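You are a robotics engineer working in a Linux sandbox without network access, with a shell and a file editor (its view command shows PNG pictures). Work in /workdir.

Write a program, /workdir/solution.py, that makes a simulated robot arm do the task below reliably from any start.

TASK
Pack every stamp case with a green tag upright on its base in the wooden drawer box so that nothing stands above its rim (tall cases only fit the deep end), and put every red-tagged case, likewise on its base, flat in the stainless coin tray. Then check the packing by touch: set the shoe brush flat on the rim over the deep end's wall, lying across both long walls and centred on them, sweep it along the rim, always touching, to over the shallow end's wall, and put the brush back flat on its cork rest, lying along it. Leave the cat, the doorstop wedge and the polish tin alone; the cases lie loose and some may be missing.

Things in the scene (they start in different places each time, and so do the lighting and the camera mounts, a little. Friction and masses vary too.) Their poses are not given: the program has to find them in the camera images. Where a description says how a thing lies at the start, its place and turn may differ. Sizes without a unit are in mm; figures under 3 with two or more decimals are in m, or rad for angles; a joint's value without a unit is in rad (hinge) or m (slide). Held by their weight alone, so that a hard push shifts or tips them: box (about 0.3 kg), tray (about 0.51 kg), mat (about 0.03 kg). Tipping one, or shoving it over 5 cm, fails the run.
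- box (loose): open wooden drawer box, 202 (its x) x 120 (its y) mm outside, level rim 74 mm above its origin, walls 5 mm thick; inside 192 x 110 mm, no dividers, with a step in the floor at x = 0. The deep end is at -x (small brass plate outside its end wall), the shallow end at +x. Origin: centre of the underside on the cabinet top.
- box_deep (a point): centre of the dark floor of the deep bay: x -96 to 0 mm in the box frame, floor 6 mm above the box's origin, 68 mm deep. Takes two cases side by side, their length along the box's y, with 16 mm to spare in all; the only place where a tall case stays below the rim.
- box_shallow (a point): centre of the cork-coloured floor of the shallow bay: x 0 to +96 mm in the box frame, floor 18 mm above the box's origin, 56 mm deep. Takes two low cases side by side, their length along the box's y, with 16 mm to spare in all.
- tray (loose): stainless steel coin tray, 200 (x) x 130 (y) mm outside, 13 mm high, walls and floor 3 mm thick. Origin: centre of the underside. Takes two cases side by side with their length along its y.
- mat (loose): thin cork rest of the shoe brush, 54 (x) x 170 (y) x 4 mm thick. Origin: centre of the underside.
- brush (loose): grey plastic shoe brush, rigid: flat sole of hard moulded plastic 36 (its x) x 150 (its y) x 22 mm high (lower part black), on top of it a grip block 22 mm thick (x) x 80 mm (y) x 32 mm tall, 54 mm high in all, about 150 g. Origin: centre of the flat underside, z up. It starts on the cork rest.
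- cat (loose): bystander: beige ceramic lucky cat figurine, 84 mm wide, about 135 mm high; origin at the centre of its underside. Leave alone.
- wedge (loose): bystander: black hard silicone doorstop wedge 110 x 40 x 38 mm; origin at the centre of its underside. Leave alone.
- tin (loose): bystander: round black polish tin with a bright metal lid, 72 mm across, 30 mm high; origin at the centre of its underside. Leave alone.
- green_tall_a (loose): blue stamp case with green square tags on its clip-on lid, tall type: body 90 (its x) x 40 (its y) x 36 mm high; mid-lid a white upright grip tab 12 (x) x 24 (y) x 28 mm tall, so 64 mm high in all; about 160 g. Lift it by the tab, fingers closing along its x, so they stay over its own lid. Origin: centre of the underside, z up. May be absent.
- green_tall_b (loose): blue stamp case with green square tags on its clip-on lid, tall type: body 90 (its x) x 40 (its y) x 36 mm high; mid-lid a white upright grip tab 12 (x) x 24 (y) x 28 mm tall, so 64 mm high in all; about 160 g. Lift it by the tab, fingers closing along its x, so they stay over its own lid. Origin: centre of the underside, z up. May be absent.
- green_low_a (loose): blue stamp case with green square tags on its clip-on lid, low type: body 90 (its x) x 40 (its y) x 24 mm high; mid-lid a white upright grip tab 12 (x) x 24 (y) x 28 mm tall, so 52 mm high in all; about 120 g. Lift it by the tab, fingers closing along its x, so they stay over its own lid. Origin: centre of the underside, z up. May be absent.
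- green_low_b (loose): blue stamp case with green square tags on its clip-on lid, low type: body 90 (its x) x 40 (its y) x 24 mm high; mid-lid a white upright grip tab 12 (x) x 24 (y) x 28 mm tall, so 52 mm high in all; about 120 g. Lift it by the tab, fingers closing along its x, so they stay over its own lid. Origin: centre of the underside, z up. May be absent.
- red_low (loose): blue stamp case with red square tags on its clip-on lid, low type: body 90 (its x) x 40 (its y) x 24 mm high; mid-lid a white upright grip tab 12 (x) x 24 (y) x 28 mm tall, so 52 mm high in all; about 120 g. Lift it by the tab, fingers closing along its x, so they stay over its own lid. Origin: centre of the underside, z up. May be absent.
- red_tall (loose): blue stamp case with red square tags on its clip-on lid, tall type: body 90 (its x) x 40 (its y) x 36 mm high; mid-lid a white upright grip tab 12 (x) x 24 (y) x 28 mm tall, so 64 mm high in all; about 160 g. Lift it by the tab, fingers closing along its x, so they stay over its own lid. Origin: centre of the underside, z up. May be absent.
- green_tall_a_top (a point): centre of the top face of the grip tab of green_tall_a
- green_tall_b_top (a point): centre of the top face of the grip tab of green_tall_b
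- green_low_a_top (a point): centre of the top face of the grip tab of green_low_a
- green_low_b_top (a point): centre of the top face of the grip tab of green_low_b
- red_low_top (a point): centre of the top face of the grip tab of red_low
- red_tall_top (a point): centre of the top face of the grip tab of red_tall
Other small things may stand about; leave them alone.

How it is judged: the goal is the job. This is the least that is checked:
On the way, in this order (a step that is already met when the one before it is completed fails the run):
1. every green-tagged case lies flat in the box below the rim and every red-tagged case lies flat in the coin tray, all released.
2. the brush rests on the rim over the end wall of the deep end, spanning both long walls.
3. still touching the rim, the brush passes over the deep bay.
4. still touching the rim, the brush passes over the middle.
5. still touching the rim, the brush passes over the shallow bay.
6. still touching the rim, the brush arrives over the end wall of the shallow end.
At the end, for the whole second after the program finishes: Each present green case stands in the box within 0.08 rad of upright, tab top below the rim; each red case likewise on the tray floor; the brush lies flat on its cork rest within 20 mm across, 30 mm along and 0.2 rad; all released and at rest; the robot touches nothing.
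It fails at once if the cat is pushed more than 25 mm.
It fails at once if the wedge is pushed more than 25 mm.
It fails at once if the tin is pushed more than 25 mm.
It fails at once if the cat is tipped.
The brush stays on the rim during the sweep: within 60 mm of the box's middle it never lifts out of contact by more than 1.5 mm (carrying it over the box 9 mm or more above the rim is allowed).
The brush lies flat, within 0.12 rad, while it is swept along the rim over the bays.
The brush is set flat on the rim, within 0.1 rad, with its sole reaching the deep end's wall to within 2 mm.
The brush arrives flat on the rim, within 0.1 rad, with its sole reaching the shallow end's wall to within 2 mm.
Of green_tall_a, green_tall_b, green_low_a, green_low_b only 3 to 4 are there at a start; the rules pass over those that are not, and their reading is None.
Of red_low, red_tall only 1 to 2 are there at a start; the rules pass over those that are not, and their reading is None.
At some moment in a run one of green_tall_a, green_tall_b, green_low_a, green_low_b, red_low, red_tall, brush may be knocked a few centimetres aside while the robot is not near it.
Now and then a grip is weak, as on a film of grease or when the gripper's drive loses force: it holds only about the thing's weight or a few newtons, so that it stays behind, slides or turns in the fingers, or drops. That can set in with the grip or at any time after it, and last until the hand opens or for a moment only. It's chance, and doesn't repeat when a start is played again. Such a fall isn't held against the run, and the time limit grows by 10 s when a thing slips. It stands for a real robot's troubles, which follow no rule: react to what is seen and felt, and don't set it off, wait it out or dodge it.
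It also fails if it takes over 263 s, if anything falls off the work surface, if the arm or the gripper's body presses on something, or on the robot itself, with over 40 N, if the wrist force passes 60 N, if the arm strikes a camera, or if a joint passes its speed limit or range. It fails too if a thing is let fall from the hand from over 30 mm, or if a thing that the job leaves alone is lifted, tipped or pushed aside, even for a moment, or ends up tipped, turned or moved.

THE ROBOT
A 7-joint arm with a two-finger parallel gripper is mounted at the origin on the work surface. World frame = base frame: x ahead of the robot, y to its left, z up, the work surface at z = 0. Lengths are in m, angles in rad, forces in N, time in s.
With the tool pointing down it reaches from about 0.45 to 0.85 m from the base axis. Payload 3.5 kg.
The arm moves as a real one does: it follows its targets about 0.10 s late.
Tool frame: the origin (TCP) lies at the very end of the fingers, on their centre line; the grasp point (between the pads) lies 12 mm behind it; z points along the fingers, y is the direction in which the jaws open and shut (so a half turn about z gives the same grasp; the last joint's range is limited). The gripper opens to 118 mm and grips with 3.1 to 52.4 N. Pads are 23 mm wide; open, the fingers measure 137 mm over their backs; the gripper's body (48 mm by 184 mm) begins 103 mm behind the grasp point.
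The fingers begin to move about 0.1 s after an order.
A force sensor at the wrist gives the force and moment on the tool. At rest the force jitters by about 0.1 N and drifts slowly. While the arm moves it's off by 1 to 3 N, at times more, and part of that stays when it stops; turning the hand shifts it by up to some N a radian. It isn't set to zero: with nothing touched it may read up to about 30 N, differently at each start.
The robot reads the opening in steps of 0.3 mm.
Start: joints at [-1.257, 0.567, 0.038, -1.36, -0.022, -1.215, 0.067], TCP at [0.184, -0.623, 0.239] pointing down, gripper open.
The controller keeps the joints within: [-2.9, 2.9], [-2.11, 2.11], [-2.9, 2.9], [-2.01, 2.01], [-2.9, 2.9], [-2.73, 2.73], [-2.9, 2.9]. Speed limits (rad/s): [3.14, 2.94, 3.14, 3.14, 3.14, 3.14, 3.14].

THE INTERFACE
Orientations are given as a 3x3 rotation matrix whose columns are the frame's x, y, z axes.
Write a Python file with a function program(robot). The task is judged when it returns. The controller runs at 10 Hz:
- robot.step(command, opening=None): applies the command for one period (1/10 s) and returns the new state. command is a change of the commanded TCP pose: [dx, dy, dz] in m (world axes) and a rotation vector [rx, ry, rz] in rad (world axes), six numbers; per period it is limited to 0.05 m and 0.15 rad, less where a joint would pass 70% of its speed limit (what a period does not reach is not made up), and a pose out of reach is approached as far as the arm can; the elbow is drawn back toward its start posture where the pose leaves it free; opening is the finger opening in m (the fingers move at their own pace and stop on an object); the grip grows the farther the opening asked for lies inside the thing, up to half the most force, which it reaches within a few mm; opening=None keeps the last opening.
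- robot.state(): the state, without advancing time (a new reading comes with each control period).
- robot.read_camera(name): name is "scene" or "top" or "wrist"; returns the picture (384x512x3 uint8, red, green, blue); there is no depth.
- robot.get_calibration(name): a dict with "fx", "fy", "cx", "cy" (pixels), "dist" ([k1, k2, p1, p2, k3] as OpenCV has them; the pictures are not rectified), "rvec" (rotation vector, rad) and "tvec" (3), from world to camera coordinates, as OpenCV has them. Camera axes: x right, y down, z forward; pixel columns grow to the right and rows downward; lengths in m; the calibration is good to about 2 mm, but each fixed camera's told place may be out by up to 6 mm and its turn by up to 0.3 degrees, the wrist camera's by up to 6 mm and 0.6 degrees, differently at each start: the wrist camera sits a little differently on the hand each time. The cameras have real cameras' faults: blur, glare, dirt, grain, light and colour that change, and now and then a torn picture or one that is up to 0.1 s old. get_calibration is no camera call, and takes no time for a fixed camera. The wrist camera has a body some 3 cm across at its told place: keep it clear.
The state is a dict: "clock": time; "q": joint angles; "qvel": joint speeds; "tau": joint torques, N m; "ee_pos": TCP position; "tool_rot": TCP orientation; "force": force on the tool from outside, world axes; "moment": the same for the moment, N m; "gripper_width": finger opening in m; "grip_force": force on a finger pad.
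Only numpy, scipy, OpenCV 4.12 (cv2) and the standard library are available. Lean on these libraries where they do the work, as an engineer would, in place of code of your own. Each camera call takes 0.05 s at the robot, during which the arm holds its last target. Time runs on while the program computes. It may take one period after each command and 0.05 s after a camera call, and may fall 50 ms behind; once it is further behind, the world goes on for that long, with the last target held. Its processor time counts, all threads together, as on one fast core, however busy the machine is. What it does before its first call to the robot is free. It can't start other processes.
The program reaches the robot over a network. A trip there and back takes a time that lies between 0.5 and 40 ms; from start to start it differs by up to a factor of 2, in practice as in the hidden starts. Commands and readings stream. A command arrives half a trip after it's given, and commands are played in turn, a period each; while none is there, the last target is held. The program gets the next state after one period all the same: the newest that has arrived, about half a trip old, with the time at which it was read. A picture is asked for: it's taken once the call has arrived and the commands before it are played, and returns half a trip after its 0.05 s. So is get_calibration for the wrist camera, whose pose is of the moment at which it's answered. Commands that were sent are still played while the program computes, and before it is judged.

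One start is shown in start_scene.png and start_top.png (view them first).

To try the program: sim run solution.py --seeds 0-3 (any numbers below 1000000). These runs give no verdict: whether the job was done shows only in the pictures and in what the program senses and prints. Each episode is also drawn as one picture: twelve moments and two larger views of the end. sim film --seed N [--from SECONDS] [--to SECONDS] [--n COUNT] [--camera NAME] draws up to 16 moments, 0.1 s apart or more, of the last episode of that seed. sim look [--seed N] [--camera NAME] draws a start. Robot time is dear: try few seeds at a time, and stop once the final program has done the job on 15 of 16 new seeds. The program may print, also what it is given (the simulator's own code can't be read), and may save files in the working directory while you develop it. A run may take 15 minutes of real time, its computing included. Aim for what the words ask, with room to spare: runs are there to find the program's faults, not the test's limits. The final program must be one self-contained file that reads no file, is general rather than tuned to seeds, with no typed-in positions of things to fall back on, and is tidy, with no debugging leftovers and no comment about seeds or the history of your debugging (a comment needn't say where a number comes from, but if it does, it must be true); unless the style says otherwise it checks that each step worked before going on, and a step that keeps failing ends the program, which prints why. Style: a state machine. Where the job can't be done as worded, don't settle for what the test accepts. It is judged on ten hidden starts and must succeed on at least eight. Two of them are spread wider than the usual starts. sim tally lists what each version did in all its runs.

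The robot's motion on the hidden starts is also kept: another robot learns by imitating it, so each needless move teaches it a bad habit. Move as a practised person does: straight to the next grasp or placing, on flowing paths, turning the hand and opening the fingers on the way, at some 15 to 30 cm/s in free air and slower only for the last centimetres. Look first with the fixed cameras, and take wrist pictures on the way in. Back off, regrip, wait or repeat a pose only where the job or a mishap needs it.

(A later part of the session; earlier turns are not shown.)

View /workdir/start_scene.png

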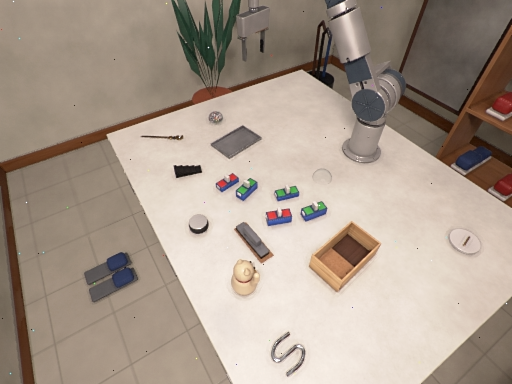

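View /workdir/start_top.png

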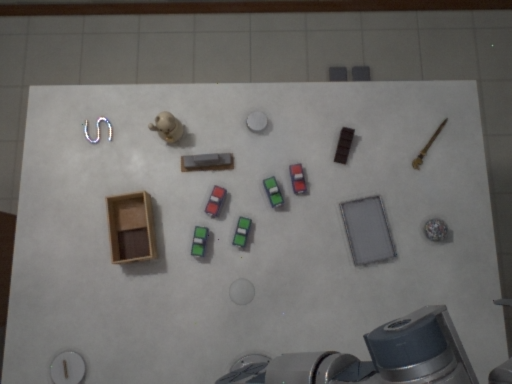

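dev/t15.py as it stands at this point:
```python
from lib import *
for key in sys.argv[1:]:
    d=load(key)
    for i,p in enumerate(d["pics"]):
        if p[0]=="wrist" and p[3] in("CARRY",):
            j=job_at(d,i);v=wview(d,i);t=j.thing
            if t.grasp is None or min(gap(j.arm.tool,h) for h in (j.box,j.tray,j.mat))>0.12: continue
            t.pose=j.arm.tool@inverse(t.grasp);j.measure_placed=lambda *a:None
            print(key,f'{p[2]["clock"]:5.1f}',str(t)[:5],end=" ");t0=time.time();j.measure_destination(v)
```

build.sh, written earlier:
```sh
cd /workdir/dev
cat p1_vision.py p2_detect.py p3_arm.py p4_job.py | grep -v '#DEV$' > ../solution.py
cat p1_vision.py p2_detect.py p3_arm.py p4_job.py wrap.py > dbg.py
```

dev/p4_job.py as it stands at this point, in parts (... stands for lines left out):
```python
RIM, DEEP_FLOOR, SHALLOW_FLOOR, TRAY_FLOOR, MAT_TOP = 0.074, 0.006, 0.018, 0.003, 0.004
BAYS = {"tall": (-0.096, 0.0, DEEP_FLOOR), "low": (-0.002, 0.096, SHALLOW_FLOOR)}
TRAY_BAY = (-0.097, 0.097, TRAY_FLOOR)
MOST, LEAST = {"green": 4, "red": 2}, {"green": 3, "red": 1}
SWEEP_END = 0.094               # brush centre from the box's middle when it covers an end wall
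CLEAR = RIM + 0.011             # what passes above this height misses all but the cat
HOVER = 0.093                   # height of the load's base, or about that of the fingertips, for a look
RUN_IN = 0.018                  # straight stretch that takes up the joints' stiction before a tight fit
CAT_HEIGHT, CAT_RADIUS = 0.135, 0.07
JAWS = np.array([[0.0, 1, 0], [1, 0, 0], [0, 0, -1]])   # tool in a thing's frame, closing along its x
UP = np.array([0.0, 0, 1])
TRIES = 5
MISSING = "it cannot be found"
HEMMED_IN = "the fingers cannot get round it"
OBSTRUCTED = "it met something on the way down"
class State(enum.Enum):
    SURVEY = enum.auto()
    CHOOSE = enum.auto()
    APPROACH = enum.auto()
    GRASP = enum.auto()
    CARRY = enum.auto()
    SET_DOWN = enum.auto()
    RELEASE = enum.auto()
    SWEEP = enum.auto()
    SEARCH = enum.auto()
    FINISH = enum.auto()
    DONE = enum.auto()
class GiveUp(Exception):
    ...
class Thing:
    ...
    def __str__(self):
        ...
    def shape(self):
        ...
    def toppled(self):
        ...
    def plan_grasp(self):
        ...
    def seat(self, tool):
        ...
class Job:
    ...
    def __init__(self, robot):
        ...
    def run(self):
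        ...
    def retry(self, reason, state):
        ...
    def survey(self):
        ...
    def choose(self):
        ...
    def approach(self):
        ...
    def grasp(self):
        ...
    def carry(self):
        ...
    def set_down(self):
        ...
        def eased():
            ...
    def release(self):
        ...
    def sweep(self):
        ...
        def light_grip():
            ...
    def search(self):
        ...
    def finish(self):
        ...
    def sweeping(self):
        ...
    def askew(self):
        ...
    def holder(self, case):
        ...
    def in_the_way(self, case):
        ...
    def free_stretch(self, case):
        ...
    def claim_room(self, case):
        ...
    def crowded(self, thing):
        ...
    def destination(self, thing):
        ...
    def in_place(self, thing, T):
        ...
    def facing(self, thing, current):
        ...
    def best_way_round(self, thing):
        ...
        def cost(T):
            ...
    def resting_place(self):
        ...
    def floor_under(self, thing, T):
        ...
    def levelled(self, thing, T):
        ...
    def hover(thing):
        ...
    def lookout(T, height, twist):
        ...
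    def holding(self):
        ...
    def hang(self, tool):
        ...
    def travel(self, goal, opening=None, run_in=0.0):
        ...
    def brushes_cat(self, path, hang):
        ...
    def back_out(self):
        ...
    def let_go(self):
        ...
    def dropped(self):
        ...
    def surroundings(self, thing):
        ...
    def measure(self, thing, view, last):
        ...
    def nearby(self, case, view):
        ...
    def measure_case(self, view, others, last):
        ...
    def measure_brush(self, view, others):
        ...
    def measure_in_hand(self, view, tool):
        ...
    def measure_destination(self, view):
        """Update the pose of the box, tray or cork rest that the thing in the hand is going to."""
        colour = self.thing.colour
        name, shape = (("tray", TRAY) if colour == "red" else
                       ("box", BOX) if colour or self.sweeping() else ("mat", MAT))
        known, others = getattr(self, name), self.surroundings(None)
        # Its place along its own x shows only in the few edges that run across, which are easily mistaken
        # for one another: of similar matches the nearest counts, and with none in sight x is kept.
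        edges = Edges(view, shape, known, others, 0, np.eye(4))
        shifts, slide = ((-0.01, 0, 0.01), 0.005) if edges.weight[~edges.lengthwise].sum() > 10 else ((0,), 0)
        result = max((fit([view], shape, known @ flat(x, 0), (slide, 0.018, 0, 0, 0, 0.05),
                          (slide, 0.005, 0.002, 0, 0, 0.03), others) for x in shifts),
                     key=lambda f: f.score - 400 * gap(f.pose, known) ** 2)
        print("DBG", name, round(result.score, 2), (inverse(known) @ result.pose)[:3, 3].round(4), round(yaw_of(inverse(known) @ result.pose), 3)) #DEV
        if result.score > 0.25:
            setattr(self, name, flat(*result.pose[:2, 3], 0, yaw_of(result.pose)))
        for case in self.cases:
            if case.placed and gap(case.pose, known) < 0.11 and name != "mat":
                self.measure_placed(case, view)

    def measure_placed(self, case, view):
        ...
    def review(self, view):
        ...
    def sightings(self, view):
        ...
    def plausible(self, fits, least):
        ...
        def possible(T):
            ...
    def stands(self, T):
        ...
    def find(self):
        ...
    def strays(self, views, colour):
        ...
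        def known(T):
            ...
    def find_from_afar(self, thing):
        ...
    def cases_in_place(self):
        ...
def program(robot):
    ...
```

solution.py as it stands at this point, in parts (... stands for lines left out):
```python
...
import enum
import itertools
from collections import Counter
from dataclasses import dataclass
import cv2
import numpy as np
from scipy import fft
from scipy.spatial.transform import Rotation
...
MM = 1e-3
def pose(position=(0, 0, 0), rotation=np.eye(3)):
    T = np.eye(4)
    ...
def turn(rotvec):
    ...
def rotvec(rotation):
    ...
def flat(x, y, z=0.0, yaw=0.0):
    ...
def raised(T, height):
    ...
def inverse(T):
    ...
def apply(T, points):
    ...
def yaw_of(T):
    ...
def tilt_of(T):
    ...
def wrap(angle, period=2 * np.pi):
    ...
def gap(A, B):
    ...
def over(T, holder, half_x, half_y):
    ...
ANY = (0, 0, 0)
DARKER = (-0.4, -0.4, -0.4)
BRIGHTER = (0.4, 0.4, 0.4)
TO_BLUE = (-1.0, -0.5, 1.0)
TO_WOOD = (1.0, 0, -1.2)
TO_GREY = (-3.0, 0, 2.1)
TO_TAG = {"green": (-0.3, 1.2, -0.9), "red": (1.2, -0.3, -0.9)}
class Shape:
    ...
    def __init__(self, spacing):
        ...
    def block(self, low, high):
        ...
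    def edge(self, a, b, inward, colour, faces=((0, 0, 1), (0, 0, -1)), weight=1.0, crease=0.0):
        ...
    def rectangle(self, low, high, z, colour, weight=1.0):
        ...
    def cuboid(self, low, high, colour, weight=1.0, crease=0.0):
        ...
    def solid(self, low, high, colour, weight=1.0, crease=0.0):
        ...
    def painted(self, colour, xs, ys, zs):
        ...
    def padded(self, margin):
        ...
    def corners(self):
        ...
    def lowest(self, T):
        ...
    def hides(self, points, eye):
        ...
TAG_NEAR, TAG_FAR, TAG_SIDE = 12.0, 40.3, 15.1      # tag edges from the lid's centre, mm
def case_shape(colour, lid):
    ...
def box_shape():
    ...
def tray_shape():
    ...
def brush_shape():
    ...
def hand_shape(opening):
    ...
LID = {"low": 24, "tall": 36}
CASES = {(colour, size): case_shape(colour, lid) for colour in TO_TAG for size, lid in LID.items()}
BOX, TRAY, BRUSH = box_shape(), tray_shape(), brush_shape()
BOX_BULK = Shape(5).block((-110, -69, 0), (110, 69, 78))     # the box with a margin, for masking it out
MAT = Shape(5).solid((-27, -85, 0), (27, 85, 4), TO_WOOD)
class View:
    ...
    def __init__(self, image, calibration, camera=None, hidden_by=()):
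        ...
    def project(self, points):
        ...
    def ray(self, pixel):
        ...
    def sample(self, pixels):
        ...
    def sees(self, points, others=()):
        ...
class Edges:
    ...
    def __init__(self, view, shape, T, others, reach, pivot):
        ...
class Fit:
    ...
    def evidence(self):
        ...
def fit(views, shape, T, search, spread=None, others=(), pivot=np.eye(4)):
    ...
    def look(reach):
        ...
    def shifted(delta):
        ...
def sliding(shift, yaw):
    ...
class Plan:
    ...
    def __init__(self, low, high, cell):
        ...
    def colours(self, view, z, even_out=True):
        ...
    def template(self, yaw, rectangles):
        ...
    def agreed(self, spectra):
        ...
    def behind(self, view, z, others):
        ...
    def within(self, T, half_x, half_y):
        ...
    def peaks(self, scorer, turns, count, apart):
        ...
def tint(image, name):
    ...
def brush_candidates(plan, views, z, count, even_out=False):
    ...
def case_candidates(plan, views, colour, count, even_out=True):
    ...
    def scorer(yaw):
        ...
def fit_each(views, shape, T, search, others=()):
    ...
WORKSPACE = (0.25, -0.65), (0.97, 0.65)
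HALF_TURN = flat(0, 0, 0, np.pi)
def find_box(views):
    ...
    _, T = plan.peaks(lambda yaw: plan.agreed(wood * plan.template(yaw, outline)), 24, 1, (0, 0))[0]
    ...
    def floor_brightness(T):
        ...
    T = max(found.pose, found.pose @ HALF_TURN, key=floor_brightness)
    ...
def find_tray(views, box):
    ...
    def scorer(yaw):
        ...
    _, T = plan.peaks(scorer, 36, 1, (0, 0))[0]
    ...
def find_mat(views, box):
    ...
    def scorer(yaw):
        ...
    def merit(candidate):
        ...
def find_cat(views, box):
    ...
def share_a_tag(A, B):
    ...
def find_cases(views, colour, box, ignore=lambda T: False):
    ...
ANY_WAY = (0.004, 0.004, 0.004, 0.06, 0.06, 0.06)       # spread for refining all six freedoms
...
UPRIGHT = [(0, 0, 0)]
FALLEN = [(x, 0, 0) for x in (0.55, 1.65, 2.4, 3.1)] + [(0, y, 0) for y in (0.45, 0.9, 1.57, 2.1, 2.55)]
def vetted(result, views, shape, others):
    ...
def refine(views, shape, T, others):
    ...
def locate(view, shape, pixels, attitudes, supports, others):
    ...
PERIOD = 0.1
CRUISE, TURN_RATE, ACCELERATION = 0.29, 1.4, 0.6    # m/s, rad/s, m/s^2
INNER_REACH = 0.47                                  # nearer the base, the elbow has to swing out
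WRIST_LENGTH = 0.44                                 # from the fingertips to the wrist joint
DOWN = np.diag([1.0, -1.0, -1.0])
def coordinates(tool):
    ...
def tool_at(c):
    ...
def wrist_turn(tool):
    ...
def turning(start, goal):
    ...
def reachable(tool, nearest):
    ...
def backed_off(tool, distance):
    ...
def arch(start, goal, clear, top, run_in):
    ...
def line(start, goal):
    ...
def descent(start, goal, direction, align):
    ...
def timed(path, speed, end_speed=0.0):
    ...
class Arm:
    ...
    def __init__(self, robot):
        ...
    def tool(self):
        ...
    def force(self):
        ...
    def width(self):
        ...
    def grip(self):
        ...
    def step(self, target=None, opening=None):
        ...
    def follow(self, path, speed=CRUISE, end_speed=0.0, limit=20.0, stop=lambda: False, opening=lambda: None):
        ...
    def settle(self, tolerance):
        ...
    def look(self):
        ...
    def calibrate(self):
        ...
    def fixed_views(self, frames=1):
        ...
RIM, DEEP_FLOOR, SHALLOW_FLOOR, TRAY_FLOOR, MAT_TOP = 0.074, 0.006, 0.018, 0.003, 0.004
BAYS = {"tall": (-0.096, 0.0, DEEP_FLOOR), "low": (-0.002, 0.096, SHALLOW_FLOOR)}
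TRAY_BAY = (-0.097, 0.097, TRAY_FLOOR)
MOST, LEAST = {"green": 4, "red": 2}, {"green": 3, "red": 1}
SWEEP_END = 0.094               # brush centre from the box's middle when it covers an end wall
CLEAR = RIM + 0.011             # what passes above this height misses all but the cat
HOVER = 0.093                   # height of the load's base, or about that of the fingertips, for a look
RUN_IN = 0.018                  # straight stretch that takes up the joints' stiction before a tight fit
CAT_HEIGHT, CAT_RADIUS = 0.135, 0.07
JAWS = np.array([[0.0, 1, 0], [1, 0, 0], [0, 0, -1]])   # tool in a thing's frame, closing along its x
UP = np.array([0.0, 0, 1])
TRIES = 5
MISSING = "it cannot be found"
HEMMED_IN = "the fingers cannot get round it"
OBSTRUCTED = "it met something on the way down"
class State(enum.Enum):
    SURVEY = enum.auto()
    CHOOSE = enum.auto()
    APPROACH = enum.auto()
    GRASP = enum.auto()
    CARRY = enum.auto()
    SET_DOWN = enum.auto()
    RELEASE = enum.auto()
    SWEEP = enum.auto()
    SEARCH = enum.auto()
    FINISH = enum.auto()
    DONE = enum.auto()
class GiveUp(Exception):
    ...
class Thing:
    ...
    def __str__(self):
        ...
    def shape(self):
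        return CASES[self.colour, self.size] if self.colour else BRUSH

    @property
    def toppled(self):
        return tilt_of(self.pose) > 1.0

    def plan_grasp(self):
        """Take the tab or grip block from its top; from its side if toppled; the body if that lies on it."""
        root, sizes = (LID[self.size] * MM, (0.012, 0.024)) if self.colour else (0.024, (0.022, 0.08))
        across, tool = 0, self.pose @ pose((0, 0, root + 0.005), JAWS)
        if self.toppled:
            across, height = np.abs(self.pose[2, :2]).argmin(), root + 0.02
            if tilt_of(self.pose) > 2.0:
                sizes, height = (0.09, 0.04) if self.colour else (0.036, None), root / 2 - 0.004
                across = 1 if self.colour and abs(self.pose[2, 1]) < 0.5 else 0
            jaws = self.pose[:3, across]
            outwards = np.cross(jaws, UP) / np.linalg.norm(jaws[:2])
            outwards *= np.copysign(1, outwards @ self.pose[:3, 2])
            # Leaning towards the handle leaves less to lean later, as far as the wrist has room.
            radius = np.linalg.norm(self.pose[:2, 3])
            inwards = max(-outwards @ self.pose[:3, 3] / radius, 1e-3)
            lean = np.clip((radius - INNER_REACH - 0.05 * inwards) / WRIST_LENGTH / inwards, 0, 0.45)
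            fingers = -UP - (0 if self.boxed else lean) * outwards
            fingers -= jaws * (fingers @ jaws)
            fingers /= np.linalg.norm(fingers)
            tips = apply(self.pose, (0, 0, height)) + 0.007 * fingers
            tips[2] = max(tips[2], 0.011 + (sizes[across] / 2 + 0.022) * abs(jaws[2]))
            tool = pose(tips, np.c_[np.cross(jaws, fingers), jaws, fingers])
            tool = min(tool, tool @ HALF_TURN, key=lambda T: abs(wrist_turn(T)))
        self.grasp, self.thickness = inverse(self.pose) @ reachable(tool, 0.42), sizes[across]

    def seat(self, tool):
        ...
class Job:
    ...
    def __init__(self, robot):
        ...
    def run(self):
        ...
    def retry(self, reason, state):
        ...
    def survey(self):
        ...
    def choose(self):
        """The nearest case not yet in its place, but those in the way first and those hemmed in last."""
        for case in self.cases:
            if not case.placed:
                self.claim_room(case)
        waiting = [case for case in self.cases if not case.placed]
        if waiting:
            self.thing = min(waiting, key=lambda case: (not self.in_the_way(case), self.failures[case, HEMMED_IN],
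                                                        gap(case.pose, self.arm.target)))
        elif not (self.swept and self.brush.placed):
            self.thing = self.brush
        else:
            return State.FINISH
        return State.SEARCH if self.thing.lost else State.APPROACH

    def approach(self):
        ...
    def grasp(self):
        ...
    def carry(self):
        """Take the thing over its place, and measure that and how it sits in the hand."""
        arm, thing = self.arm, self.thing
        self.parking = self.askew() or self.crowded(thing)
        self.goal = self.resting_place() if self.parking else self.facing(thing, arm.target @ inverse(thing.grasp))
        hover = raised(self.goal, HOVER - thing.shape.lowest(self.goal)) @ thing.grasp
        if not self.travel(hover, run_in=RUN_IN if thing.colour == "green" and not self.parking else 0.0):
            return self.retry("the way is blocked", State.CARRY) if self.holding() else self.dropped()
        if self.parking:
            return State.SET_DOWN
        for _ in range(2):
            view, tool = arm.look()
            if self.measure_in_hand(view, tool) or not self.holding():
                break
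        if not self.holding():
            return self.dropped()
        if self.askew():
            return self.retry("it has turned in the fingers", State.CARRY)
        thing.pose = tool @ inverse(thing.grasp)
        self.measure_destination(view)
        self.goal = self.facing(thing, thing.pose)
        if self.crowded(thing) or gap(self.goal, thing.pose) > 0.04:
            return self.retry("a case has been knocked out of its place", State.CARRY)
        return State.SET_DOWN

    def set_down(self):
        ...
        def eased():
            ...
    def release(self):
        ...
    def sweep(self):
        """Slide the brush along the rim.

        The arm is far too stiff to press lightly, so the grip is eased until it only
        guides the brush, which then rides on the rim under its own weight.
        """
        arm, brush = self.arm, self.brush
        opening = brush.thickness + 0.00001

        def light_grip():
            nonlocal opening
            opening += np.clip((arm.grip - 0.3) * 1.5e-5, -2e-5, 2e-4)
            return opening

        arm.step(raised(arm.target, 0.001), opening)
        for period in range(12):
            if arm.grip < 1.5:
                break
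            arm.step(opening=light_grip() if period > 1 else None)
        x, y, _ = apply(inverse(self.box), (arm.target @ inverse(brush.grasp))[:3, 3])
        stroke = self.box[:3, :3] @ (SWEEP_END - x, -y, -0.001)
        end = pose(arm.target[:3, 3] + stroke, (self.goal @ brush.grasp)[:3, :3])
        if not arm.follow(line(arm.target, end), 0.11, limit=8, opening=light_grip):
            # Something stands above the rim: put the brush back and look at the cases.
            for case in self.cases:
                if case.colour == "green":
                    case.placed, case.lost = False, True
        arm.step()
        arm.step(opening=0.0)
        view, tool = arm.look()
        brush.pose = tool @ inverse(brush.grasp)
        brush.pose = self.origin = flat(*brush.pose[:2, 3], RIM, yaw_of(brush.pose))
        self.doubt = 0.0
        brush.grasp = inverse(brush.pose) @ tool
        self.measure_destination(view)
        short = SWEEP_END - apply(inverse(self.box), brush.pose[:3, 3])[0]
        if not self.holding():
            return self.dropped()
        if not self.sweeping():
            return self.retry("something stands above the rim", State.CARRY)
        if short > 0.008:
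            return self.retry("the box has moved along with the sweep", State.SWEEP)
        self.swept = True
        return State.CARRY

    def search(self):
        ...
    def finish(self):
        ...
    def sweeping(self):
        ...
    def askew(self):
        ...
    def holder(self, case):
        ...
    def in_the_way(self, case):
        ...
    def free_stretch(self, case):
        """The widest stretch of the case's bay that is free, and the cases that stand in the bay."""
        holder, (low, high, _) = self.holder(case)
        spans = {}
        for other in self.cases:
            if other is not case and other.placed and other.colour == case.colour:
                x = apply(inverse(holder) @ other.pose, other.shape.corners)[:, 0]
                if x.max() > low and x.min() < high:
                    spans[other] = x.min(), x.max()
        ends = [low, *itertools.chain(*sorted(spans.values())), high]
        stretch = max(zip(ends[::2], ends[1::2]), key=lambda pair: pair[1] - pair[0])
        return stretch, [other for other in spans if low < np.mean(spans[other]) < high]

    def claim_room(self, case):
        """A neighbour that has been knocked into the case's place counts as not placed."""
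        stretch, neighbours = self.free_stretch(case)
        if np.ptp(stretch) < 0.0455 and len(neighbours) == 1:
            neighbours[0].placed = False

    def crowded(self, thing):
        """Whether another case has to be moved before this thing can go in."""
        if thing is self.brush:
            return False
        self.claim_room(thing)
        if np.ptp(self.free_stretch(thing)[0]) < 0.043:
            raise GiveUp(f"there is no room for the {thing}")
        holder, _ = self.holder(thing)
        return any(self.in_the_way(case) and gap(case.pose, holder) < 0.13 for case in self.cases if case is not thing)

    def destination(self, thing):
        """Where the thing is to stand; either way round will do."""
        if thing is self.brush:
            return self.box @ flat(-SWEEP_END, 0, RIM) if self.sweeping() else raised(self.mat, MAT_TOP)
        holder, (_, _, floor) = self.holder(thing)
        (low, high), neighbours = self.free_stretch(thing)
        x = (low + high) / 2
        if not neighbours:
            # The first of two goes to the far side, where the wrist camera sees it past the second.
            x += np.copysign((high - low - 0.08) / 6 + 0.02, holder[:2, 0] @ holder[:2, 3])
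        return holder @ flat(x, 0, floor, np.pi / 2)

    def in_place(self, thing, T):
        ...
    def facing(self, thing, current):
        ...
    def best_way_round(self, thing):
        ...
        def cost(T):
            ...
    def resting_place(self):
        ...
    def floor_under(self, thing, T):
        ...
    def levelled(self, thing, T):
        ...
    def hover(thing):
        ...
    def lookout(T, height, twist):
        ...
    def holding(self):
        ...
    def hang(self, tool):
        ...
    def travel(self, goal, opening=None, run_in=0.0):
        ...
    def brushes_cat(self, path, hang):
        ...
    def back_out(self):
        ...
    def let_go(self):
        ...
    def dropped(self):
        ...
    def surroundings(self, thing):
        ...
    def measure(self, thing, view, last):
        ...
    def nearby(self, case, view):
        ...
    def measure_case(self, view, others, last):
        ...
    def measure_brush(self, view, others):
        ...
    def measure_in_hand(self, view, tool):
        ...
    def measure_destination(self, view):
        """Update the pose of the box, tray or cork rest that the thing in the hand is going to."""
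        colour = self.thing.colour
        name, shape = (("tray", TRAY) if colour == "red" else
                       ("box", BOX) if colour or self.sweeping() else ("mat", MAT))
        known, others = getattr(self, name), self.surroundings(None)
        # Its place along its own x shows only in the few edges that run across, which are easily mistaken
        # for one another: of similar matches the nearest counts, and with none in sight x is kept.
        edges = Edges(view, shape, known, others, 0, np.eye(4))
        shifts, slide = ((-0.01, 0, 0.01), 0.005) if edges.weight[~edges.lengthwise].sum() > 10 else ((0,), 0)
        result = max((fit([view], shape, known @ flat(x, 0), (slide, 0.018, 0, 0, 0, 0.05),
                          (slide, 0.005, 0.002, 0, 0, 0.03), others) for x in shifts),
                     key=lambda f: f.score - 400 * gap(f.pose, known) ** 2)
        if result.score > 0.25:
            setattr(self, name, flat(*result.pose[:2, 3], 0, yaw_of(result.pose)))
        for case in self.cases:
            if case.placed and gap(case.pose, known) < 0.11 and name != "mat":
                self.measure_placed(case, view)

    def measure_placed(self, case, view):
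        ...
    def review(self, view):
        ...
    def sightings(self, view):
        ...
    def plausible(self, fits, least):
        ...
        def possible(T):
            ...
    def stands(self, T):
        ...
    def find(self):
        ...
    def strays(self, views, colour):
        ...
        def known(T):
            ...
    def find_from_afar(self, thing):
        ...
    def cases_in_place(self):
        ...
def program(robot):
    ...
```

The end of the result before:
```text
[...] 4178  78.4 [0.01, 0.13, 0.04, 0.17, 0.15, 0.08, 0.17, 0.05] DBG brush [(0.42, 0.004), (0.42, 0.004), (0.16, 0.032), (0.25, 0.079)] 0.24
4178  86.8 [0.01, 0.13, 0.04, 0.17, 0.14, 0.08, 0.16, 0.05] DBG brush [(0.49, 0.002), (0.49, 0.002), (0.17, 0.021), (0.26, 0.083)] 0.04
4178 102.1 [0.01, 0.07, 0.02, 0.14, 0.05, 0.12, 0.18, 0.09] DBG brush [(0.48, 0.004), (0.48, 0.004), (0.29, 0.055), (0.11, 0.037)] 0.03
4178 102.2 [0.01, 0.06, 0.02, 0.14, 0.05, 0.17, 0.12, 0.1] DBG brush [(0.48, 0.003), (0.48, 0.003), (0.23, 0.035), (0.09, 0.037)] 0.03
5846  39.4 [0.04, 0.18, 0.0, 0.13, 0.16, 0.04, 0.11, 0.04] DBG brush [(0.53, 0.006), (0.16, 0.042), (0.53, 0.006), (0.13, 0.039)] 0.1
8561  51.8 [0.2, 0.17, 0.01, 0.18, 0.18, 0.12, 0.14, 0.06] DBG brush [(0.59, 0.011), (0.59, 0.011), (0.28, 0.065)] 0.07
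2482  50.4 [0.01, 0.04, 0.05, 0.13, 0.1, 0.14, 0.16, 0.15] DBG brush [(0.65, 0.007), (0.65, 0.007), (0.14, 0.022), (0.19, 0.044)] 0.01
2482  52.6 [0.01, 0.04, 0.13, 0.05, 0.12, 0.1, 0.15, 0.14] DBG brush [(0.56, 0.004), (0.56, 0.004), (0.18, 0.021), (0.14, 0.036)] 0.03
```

```bash
cd /workdir && sed -i 's/brush_candidates(plan, \[view\], 0.0, 2)\]/brush_candidates(plan, [view], 0.0, 4)]/' dev/p4_job.py && sh dev/build.sh && python3 -m pyflakes solution.py; sim run solution.py --seeds 104-109 > logs/f2.txt 2>&1; cat logs/f2.txt
```

```text
seed 104: ran (57.47 s, 0.73 s of it while the program computed)
  peaks (forces smoothed over 0.04 s; joint_speed as a share of its limit): {'wrist_N': 11.14, 'joint_speed': 0.41}
  printed:
    34.3 s, low green case: it stayed behind
    Done: cases packed, rim swept, brush back on its rest.
seed 105: ran (85.23 s, 1.24 s of it while the program computed)
  peaks (forces smoothed over 0.04 s; joint_speed as a share of its limit): {'wrist_N': 10.31, 'joint_speed': 0.37}
  printed:
    30.4 s, tall green case: a case has been knocked out of its place
    33.8 s, tall green case: it has been put down for the moment
    40.7 s, tall green case: it has been put down for the moment
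    Done: cases packed, rim swept, brush back on its rest.
seed 106: ran (55.98 s, 1.14 s of it while the program computed)
  peaks (forces smoothed over 0.04 s; joint_speed as a share of its limit): {'wrist_N': 12.4, 'joint_speed': 0.46}
  printed:
    Done: cases packed, rim swept, brush back on its rest.
seed 107: ran (44.06 s, 0.83 s of it while the program computed)
  peaks (forces smoothed over 0.04 s; joint_speed as a share of its limit): {'wrist_N': 15.92, 'joint_speed': 0.5}
  printed:
    Done: cases packed, rim swept, brush back on its rest.
seed 108: ran (55.19 s, 1.02 s of it while the program computed)
  peaks (forces smoothed over 0.04 s; joint_speed as a share of its limit): {'wrist_N': 10.59, 'joint_speed': 0.55}
  printed:
    Done: cases packed, rim swept, brush back on its rest.
seed 109: ran (54.86 s, 0.97 s of it while the program computed)
  peaks (forces smoothed over 0.04 s; joint_speed as a share of its limit): {'wrist_N': 10.65, 'joint_speed': 0.5}
  printed:
    Done: cases packed, rim swept, brush back on its rest.
seed 104 drawn, picture: /workdir/pics/film_56_104.png
seed 105 drawn, picture: /workdir/pics/film_56_105.png
seed 106 drawn, picture: /workdir/pics/film_56_106.png
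seed 107 drawn, picture: /workdir/pics/film_56_107.png
seed 108 drawn, picture: /workdir/pics/film_56_108.png
seed 109 drawn, picture: /workdir/pics/film_56_109.png
6 run
```

```bash
cd /workdir && sim run dev/dbg.py --seeds 105 > logs/v15.txt 2>&1; grep -v "matc\|grasp" logs/v15.txt | cut -c1-170 | head -70
```

```bash
cd /workdir && cat > dev/ends.py <<'E'
import cv2,sys,numpy as np
ims=[]
for f in sys.argv[1:]:
    im=cv2.imread(f)[675:];cv2.putText(im,f.split("_")[-1],(500,40),0,1,(0,0,255),2);ims.append(cv2.resize(im,None,fx=.8,fy=.8,interpolation=cv2.INTER_AREA))
ims+=[ims[0]*0]*(len(ims)%2)
cv2.imwrite("/workdir/pics/ends.png",np.vstack([np.hstack(ims[k:k+2]) for k in range(0,len(ims),2)]))
E
python3 dev/ends.py pics/film_56_10[4-9].png
```

View /workdir/pics/ends.png

```text
seed 105: ran (84.49 s, 0.91 s of it while the program computed)
  peaks (forces smoothed over 0.04 s; joint_speed as a share of its limit): {'wrist_N': 10.33, 'joint_speed': 0.37}
  printed:
    DBG survey [0.57, 0.57, 0.39, 0.82] [('tall', 0.57), ('tall', 0.56), ('low', 0.55), ('low', 0.53), ('low', 0.54)]
    DBG cal 0.76 [-0.0008 -0.0056  0.0008] [ 0.002  0.002 -0.008]
    DBG measure tall green case {'low': 0.5, 'tall': 0.62} [-0.001   0.0003]
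    DBG hand 0.69 [ 0.0002 -0.0007] 0.69 [-0.0009  0.0002  0.0001] 0.01 
    DBG box 0.63 [ 0.0007 -0.0011 -0.0003] 0.015
    DBG down [0.0004 0.     0.0003] [-1.  -0.1 12.3]
    DBG release 0.68 [-0.      0.0014 -0.0002] [ 0.022 -0.004  0.001]
    DBG measure low green case {'low': 0.65, 'tall': 0.44} [-0.0006  0.0008]
    DBG hand 0.68 [ 0.0001 -0.0007] 0.68 [-0.0008  0.0001 -0.    ] 0.01 
    DBG box 0.55 [-0.0008 -0.0011 -0.0008] 0.001
    DBG placed 0.64 26 0.0016
    DBG down [ 0.0002 -0.0002  0.0003] [-1.9  0.6 11.6]
    DBG release 0.65 [-0.0001  0.0004 -0.0004] [ 0.001 -0.005 -0.002]
    DBG measure low green case {'low': 0.64, 'tall': 0.46} [-0.001   0.0002]
    DBG hand 0.71 [ 0.0002 -0.0011] 0.71 [-0.0013  0.0002  0.0002] 0.01 
    DBG box 0.56 [ 0.0001  0.0006 -0.0007] -0.0
    DBG placed 0.0 0 0.0
    DBG placed 0.65 94 0.0007
    DBG down [0.0004 0.     0.0003] [-2.  -0.  11.5]
    DBG release 0.61 [ 0.0001  0.0002 -0.0004] [-0.001 -0.006  0.002]
    DBG measure tall green case {'low': 0.52, 'tall': 0.66} [0.0003 0.001 ]
    DBG hand 0.7 [ 0.0002 -0.0006] 0.7 [-0.0009  0.0001  0.0003] 0.01 
    DBG box 0.0 [-0.005   0.0015 -0.0004] -0.001
    DBG placed 0.57 102 0.0056
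    DBG placed 0.61 92 0.0171
    DBG placed 0.63 87 0.0017
    29.8 s, tall green case: a case has been knocked out of its place
    DBG down [ 0.0006  0.0002 -0.0001] [-0.9 -0.1  6.2]
    33.2 s, tall green case: it has been put down for the moment
    DBG measure tall green case {'tall': 0.66} [ 0.0001 -0.0004]
    DBG down [ 0.0005  0.0002 -0.0002] [-1.  -0.4  6.3]
    40.1 s, tall green case: it has been put down for the moment
    DBG measure low green case {'low': 0.67} [0.0004 0.0002]
    DBG hand 0.72 [ 0.0002 -0.0003] 0.72 [-0.0005  0.0002  0.0003] 0.0 
    DBG box 0.56 [ 0.0001 -0.0001 -0.0007] -0.001
    DBG placed 0.65 94 0.0018
    DBG down [ 0.0003  0.0002 -0.    ] [-0.2 -0.6  2. ]
    DBG release 0.64 [ 0.0002  0.0002 -0.0002] [-0.    -0.005  0.001]
    DBG measure tall green case {'tall': 0.65} [0.0002 0.0003]
    DBG hand 0.71 [ 0.0001 -0.0007] 0.71 [-0.0009  0.0001  0.0002] 0.01 
    DBG box 0.59 [ 0.0003  0.0009 -0.0004] 0.001
    DBG placed 0.61 98 0.0004
    DBG placed 0.62 92 0.0011
    DBG down [-0.0004 -0.0008  0.0001] [-0.2  0.4  2.6]
    DBG release 0.52 [-0.0009 -0.0004 -0.0003] [ 0.003 -0.004  0.003]
    DBG measure tall green case {'tall': 0.55} [-0.0002 -0.0003]
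    DBG hand 0.71 [ 0.0001 -0.001 ] 0.71 [-0.0012  0.0001  0.0001] 0.0 
    DBG box 0.0 [ 0.0038  0.0012 -0.0004] 0.001
    DBG placed 0.55 101 0.0007
    DBG placed 0.59 92 0.0013
    DBG placed 0.64 79 0.0012
    DBG down [0.0004 0.     0.0004] [-1.8 -0.7 12.2]
    DBG release 0.64 [ 0.0002  0.0003 -0.0003] [-0.002 -0.006  0.001]
    DBG measure low red case {'low': 0.72, 'tall': 0.52} [0.001  0.0012]
    DBG hand 0.71 [ 0.     -0.0007] 0.72 [-0.0005  0.      0.0002] 0.01 
    DBG tray 0.54 [-0.0027 -0.0051  0.0015] 0.016
    DBG down [0.0001 0.0006 0.0001] [-1.4  1.7 11.7]
    DBG release 0.65 [ 0.001   0.0004 -0.0004] [-0.004 -0.006  0.001]
    DBG brush [(0.61, 0.004), (0.61, 0.004), (0.28, 0.042), (0.15, 0.051)] 0.03
    DBG mat 0.52 [-0.0018  0.0017]
    DBG hand 0.54 [0.0002 0.0016] 0.56 [0.0001 0.0003 0.0004] 0.04 
    DBG box 0.57 [ 0.0014  0.0005 -0.001 ] -0.002
    DBG placed 0.49 44 0.0012
    DBG placed 0.55 87 0.0015
    DBG placed 0.53 86 0.0016
    DBG placed 0.62 74 0.0014
    DBG down [-0.0007 -0.0003 -0.0001] [-1.7 -0.3 11. ]
```

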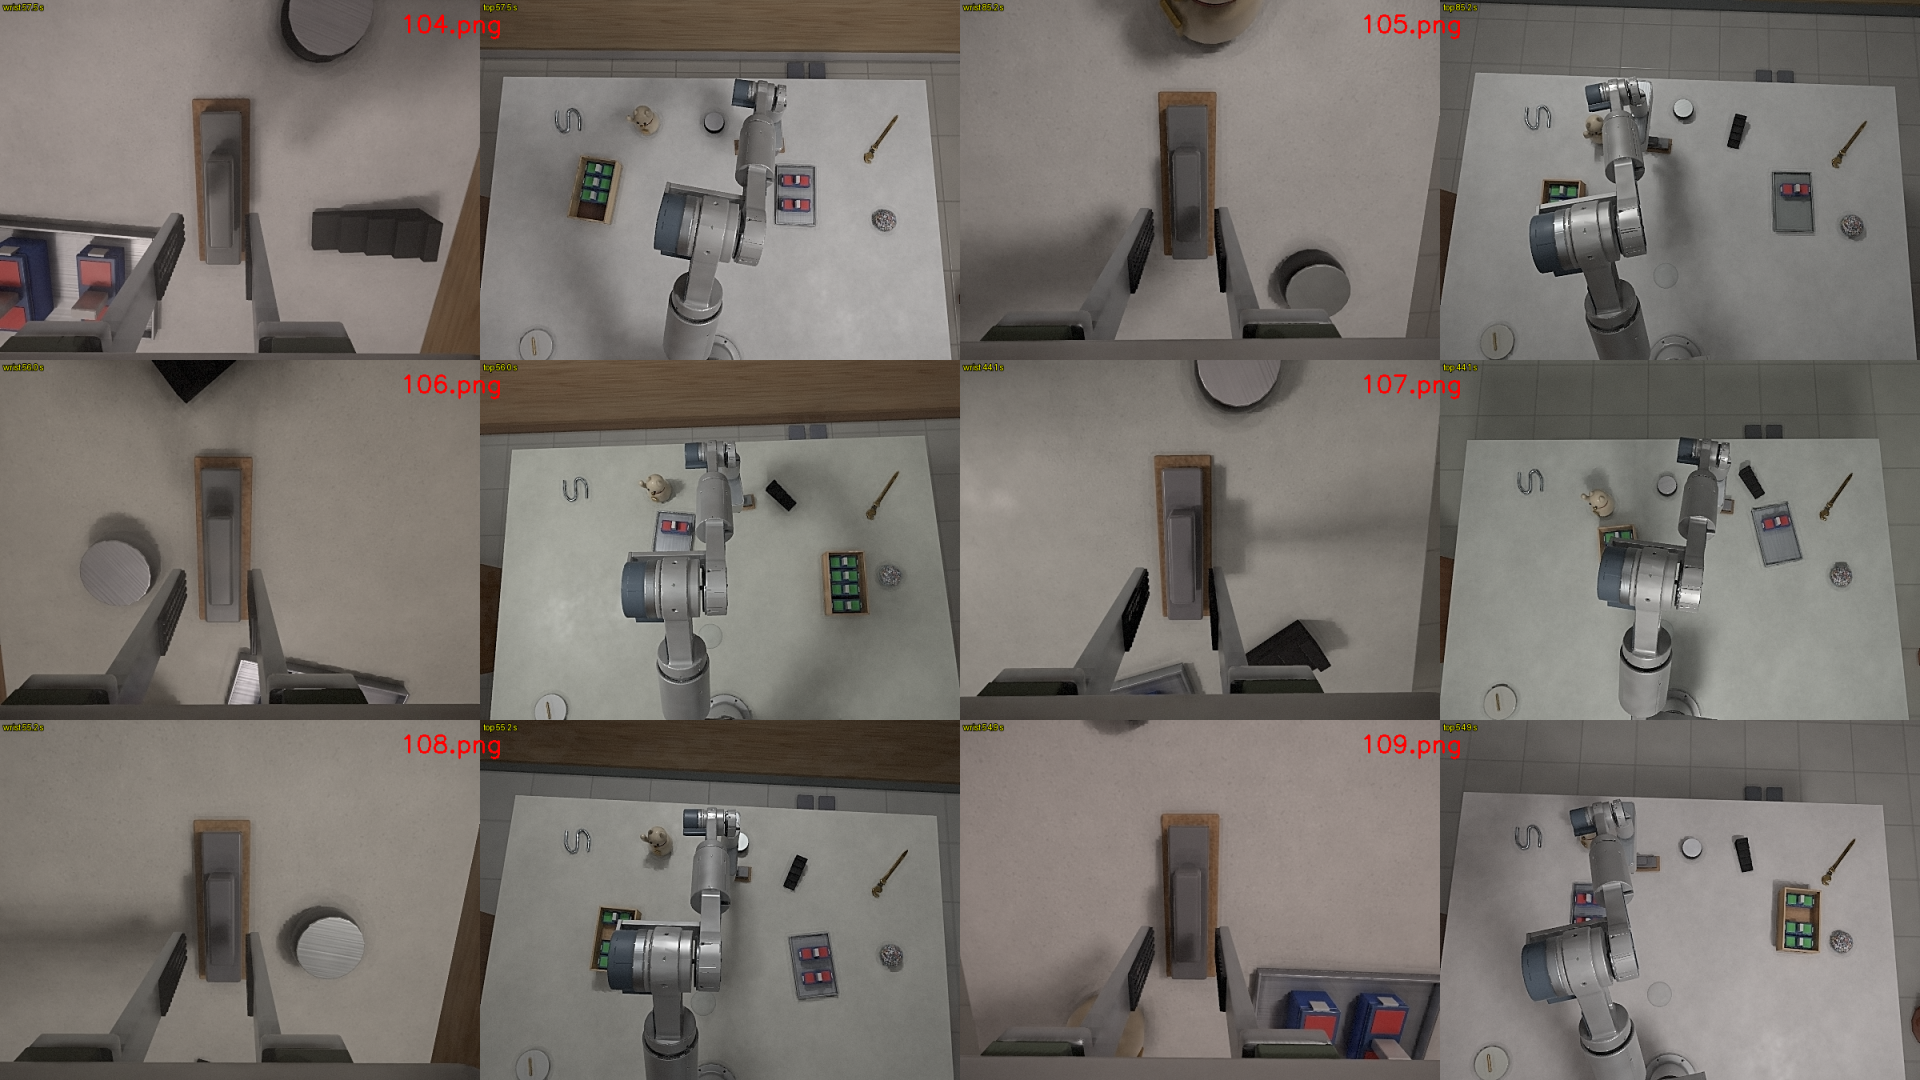

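```bash
cd /workdir && python3 - <<'E'
def edit(p,pairs):
    s=open(p).read()
    for a,b in pairs:
        assert s.count(a)==1,(a,s.count(a))
        s=s.replace(a,b)
    open(p,'w').write(s)
s=open('dev/p4_job.py').read()
a=s.index("        # Its place along its own x shows");b=s.index('        print("DBG", name')
s=s[:a]+'''
        def fitted(x, slide):
            return fit([view], shape, known @ flat(x, 0), (slide, 0.018, 0, 0, 0, 0.05),
                       (slide, 0.005, 0.002, 0, 0, 0.03), others)

        def merit(result):
            return result.score - 400 * (inverse(known) @ result.pose)[0, 3] ** 2

        # Its place along its own x shows only in the edges that run across, which are easily mistaken for
        # one another: of similar matches the nearest counts, and x is kept unless the match is convincing.
        edges = Edges(view, shape, known, others, 0, np.eye(4))
        result = max((fitted(x, 0.005) for x in (-0.01, 0, 0.01)), key=merit)
        print("DBG across", round(edges.weight[~edges.lengthwise].sum()), round(merit(result), 2), end=" ") #DEV
        if merit(result) < (0.25 if edges.weight[~edges.lengthwise].sum() > 20 else 0.5):
            result = fitted(0, 0)
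'''+s[b:]
a=s.index("    def crowded(");b=s.index("    def destination(")
s=s[:a]+'''    def crowded(self, thing):
        """Whether another case has to be moved before this thing can go in."""
        if thing is self.brush:
            return False
        holder, _ = self.holder(thing)
        place = (inverse(holder) @ self.destination(thing))[0, 3]
        for case in self.cases:
            if case is not thing and self.in_the_way(case) and gap(case.pose, holder) < 0.13:
                low, high = case.span(holder)
                if case.lost or low < place + 0.0225 and high > place - 0.0225:
                    return True
        return False

'''+s[b:]
open('dev/p4_job.py','w').write(s)
edit('dev/p4_job.py',[
('''            if other is not case and other.placed and other.colour == case.colour:
                x = apply(inverse(holder) @ other.pose, other.shape.corners)[:, 0]
                if x.max() > low and x.min() < high:
                    spans[other] = x.min(), x.max()
''','''            start, end = other.span(holder)
            if other is not case and other.placed and other.colour == case.colour and end > low and start < high:
                spans[other] = start, end
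'''),
('''    def plan_grasp(self):''','''    def span(self, holder):
        """From where to where it reaches along the holder's x."""
        x = apply(inverse(holder) @ self.pose, self.shape.corners)[:, 0]
        return x.min(), x.max()

    def plan_grasp(self):'''),
('''        """The nearest case not yet in its place, but those in the way first and those hemmed in last."""''',
'''        """The nearest case not yet in its place, but those in the way first and those that must wait last."""'''),
('''(not self.in_the_way(case), self.failures[case, HEMMED_IN],
                                                        gap(case.pose, self.arm.target)))''','''(not self.in_the_way(case), self.failures[case, HEMMED_IN],
                                                        self.crowded(case), gap(case.pose, self.arm.target)))'''),
('''        self.measure_destination(view)
        self.goal = self.facing(thing, thing.pose)
''','''        self.measure_destination(view)
        if thing.colour:
            self.claim_room(thing)
            if np.ptp(self.free_stretch(thing)[0]) < 0.043:
                raise GiveUp(f"there is no room for the {thing}")
        self.goal = self.facing(thing, thing.pose)
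'''),
])
E
sh dev/build.sh; python3 -m pyflakes solution.py; cd dev; grep KEY ../logs/v15.txt; python3 t15.py $(grep KEY ../logs/v15.txt | awk '{print $2}') 9211 5356 5620 5069 0075 5761 5309 8870 6755 9300 8203 1250 | grep -v mat
```

```text
    KEY 7778
7778   8.2 tall  DBG across 56 0.62 DBG box 0.62 [ 0.0007 -0.0011 -0.0003] 0.015
7778  14.8 low g DBG across 62 0.55 DBG box 0.55 [-0.0008 -0.0011 -0.0008] 0.001
7778  21.9 low g DBG across 62 0.56 DBG box 0.56 [ 0.0001  0.0006 -0.0007] -0.0
7778  29.8 tall  DBG across 16 -0.01 DBG box 0.6 [-0.      0.0015 -0.0004] -0.0
7778  44.6 low g DBG across 62 0.56 DBG box 0.56 [ 0.0001 -0.0001 -0.0007] -0.001
7778  50.9 tall  DBG across 40 0.59 DBG box 0.59 [ 0.0003  0.0009 -0.0004] 0.001
7778  58.7 tall  DBG across 16 -0.01 DBG box 0.6 [ 0.      0.0012 -0.0004] 0.001
7778  66.4 low r DBG across 40 0.54 DBG tray 0.54 [-0.0027 -0.0051  0.0015] 0.016
7778  75.1 brush DBG across 39 0.57 DBG box 0.57 [ 0.0014  0.0005 -0.0011] -0.002
9211   7.6 tall  DBG across 56 0.52 DBG box 0.52 [-0.0029 -0.0009 -0.0002] 0.008
9211  13.7 low g DBG across 62 0.38 DBG box 0.38 [ 0.0004 -0.0001 -0.0001] -0.003
9211  21.5 tall  DBG across 56 0.41 DBG box 0.54 [ 0.0178  0.0009 -0.0001] 0.003
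9211  28.7 low g DBG across 62 0.39 DBG box 0.39 [-0.0003 -0.0023 -0.0001] -0.003
9211  36.6 tall  DBG across 55 0.41 DBG box 0.54 [0.0176 0.0024 0.    ] 0.001
9211  44.0 low g DBG across 62 0.4 DBG box 0.4 [-0.0006 -0.0023 -0.0001] -0.004
9211  50.8 low g DBG across 62 0.44 DBG box 0.44 [ 0.0002  0.001  -0.0004] 0.003
9211  57.3 low r DBG across 48 0.51 DBG tray 0.52 [-0.0043 -0.0018  0.0013] 0.019
9211  64.9 brush DBG across 16 0.47 DBG box 0.46 [-0.     0.003 -0.001] 0.0
5356   8.0 tall  DBG across 57 0.54 DBG box 0.54 [-0.0001 -0.0019 -0.0009] 0.008
5356  15.3 low r DBG across 40 0.44 DBG tray 0.47 [-0.0094 -0.0018  0.    ] -0.005
5356  22.9 low g DBG across 62 0.33 DBG box 0.33 [ 0.0002 -0.0017 -0.0004] 0.001
5356  30.4 tall  DBG across 56 0.39 DBG box 0.51 [ 0.0174  0.0016 -0.0006] 0.003
5356  37.5 low g DBG across 62 0.35 DBG box 0.35 [ 0.     -0.0019 -0.0006] 0.001
5356  45.1 tall  DBG across 56 0.43 DBG box 0.53 [ 0.0158  0.0017 -0.0004] 0.001
5356  52.1 low g DBG across 62 0.35 DBG box 0.35 [ 0.     -0.0017 -0.0005] 0.002
5356  59.7 tall  DBG across 56 0.43 DBG box 0.53 [ 0.0159  0.0017 -0.0005] 0.001
5356  66.7 low g DBG across 62 0.35 DBG box 0.35 [ 0.0001 -0.0017 -0.0006] 0.002
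5356  73.3 low g DBG across 62 0.46 DBG box 0.46 [-0.0006  0.0007 -0.0009] -0.005
5356  80.6 tall  DBG across 0 -0.0 DBG box 0.51 [ 0.      0.0012 -0.0006] -0.001
5356  88.7 brush DBG across 19 0.43 DBG box 0.47 [ 0.      0.0016 -0.0014] 0.004
5620   8.2 low g DBG across 62 0.5 DBG box 0.5 [ 0.     -0.0036 -0.0006] 0.012
5620  15.2 tall  DBG across 36 0.45 DBG tray 0.45 [-0.002  -0.0046 -0.0002] 0.01
5620  22.7 tall  DBG across 56 0.54 DBG box 0.54 [ 0.0027  0.0036 -0.0003] 0.02
5620  29.1 low g DBG across 62 0.52 DBG box 0.52 [ 0.     -0.0014 -0.0003] -0.001
5620  36.6 low r DBG across 32 0.6 DBG tray 0.6 [-0.0026  0.0011 -0.0016] 0.006
5620  44.5 tall  DBG across 17 0.38 DBG box 0.5 [-0.      0.0014 -0.0002] -0.001
5620  53.2 tall  DBG across 40 0.46 DBG box 0.49 [-0.0081 -0.0006 -0.0005] 0.001
5620  61.0 tall  DBG across 16 0.41 DBG box 0.49 [-0.      0.0008  0.0005] -0.001
5620  70.9 brush DBG across 39 0.53 DBG box 0.53 [ 0.0015  0.0003 -0.    ] -0.003
5069   8.3 low g DBG across 62 0.39 DBG box 0.39 [ 0.0016  0.0035 -0.0013] 0.014
5069  14.9 tall  DBG across 56 0.54 DBG box 0.54 [ 0.0003  0.0014 -0.0012] 0.002
5069  22.6 low g DBG across 62 0.47 DBG box 0.47 [ 0.0002 -0.001  -0.0015] -0.001
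5069  30.1 low r DBG across 52 0.37 DBG tray 0.37 [-0.0011  0.003  -0.0012] 0.01
5069  49.0 brush DBG across 39 0.5 DBG box 0.51 [ 0.0061  0.0042 -0.0015] -0.005
0075   7.5 low g DBG across 62 0.42 DBG box 0.42 [-0.0008 -0.0106 -0.001 ] 0.007
0075  14.8 tall  DBG across 56 0.55 DBG box 0.55 [-0.002  -0.0031 -0.0006] -0.045
0075  22.0 low r DBG across 50 0.38 DBG tray 0.39 [-0.0045 -0.0054 -0.0002] 0.007
0075  28.8 tall  DBG across 32 0.44 DBG tray 0.44 [-0.0047  0.0044 -0.0008] 0.004
0075  36.5 tall  DBG across 16 0.58 DBG box 0.58 [ 0.0005  0.0014 -0.0006] 0.0
0075  50.6 low g DBG across 62 0.42 DBG box 0.42 [ 0.0002 -0.0026 -0.0009] -0.007
0075  57.8 low g DBG across 62 0.48 DBG box 0.48 [-0.0006  0.0001 -0.0012] -0.002
0075  65.4 brush DBG across 10 0.5 DBG box 0.53 [ 0.      0.0027 -0.001 ] 0.0
5761   7.3 low g DBG across 62 0.53 DBG box 0.53 [ 0.0001 -0.0051 -0.0009] 0.005
5761  14.6 tall  DBG across 56 0.59 DBG box 0.59 [ 0.0002  0.0015 -0.0008] 0.002
5761  22.8 tall  DBG across 16 0.63 DBG box 0.63 [ 0.0004  0.001  -0.0003] -0.001
5761  31.2 low g DBG across 62 0.53 DBG box 0.53 [-0.0012 -0.0018 -0.0017] -0.001
5761  38.8 low r DBG across 52 0.5 DBG tray 0.5 [ 0.0036 -0.0014  0.0007] 0.015
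5761  47.4 brush DBG across 7 0.48 DBG box 0.49 [-0.      0.0026 -0.0008] -0.001
5309   8.8 tall  DBG across 56 0.49 DBG box 0.49 [ 0.0044  0.0033 -0.0007] 0.009
5309  15.6 low g DBG across 62 0.46 DBG box 0.46 [-0.     -0.0018 -0.0014] -0.002
5309  22.9 low r DBG across 43 0.49 DBG tray 0.51 [-0.0059 -0.0057  0.0005] 0.002
5309  32.5 tall  DBG across 32 0.48 DBG tray 0.5 [ 0.0056 -0.0003 -0.0004] 0.0
5309  40.2 tall  DBG across 16 0.59 DBG box 0.59 [ 0.0005  0.0018 -0.0018] 0.003
5309  48.1 low g DBG across 62 0.51 DBG box 0.51 [-0.0001 -0.0013 -0.001 ] 0.001
5309  56.9 brush DBG across 39 0.54 DBG box 0.54 [ 0.0014  0.0019 -0.0009] -0.003
8870   7.6 low r DBG across 32 0.48 DBG tray 0.48 [-0.0015 -0.0048 -0.0017] 0.014
8870  15.1 low g DBG across 62 0.35 DBG box 0.35 [ 0.0006 -0.0046 -0.0004] 0.019
8870  21.7 tall  DBG across 16 0.63 DBG box 0.63 [-0.0001  0.003  -0.0007] -0.003
8870  28.4 low g DBG across 62 0.51 DBG box 0.51 [ 0.0011 -0.0012 -0.0009] -0.002
8870  34.7 tall  DBG across 41 0.54 DBG box 0.54 [-0.0008 -0.0001 -0.0006] -0.001
8870  42.1 brush DBG across 39 0.47 DBG box 0.47 [ 0.0011  0.0004 -0.0008] 0.001
6755   8.0 low g DBG across 62 0.49 DBG box 0.49 [ 0.0016 -0.0037 -0.0006] 0.015
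6755  15.2 low g DBG across 62 0.54 DBG box 0.54 [-0.0001  0.0001 -0.001 ] 0.0
6755  21.8 tall  DBG across 51 0.49 DBG tray 0.49 [ 0.0001  0.0058 -0.0007] 0.021
6755  28.9 tall  DBG across 16 -0.01 DBG box 0.51 [-0.      0.0019 -0.0007] -0.002
6755  35.9 tall  DBG across 39 0.55 DBG box 0.55 [-0.0002  0.0001 -0.0007] 0.001
6755  43.9 brush DBG across 39 0.54 DBG box 0.54 [ 0.0015 -0.0012 -0.0014] -0.004
9300   8.1 tall  DBG across 50 0.48 DBG tray 0.48 [ 0.0029  0.0078 -0.0008] 0.006
9300  15.5 tall  DBG across 16 0.63 DBG box 0.63 [-0.0003 -0.0035  0.0004] 0.017
9300  22.1 tall  DBG across 56 0.58 DBG box 0.58 [ 0.0011 -0.0003 -0.0003] 0.004
9300  30.1 low g DBG across 62 0.55 DBG box 0.55 [-0.0004 -0.001  -0.0005] -0.002
9300  37.8 low r DBG across 32 0.55 DBG tray 0.55 [ 0.0005  0.0029 -0.0007] 0.004
9300  45.2 low g DBG across 62 0.54 DBG box 0.54 [ 0.0005  0.0003 -0.0007] 0.001
9300  52.5 brush DBG across 10 0.5 DBG box 0.5 [-0.0013  0.0025 -0.0014] -0.002
8203   7.2 low g DBG across 62 0.43 DBG box 0.43 [ 0.001  -0.0033 -0.0009] 0.017
8203  14.5 low r DBG across 51 0.48 DBG tray 0.48 [-0.0018  0.0004 -0.0006] -0.005
8203  22.3 tall  DBG across 16 0.59 DBG box 0.59 [-0.0008  0.0026 -0.0005] 0.001
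8203  29.6 tall  DBG across 55 0.57 DBG box 0.57 [ 0.0003 -0.0004 -0.0009] -0.001
8203  37.3 tall  DBG across 32 0.5 DBG tray 0.52 [ 0.0055 -0.006  -0.0004] -0.002
8203  45.2 low g DBG across 62 0.45 DBG box 0.45 [-0.0003 -0.001  -0.0017] 0.0
8203  53.8 brush DBG across 20 0.51 DBG box 0.51 [-0.0002  0.0047 -0.0016] -0.033
1250   8.5 low r DBG across 32 0.56 DBG tray 0.56 [-0.0035 -0.0001  0.0025] -0.003
1250  16.1 tall  DBG across 16 0.65 DBG box 0.65 [-0.0015 -0.008  -0.0011] 0.009
1250  23.2 tall  DBG across 50 0.52 DBG tray 0.52 [-0.0001 -0.0036 -0.001 ] 0.009
1250  30.3 tall  DBG across 56 0.59 DBG box 0.59 [-0.0001 -0.0005 -0.0004] -0.0
1250  38.1 low g DBG across 62 0.53 DBG box 0.53 [-0.0004 -0.001  -0.0009] -0.001
1250  46.9 brush DBG across 13 0.47 DBG box 0.46 [-0.      0.0031 -0.0009] -0.0
```

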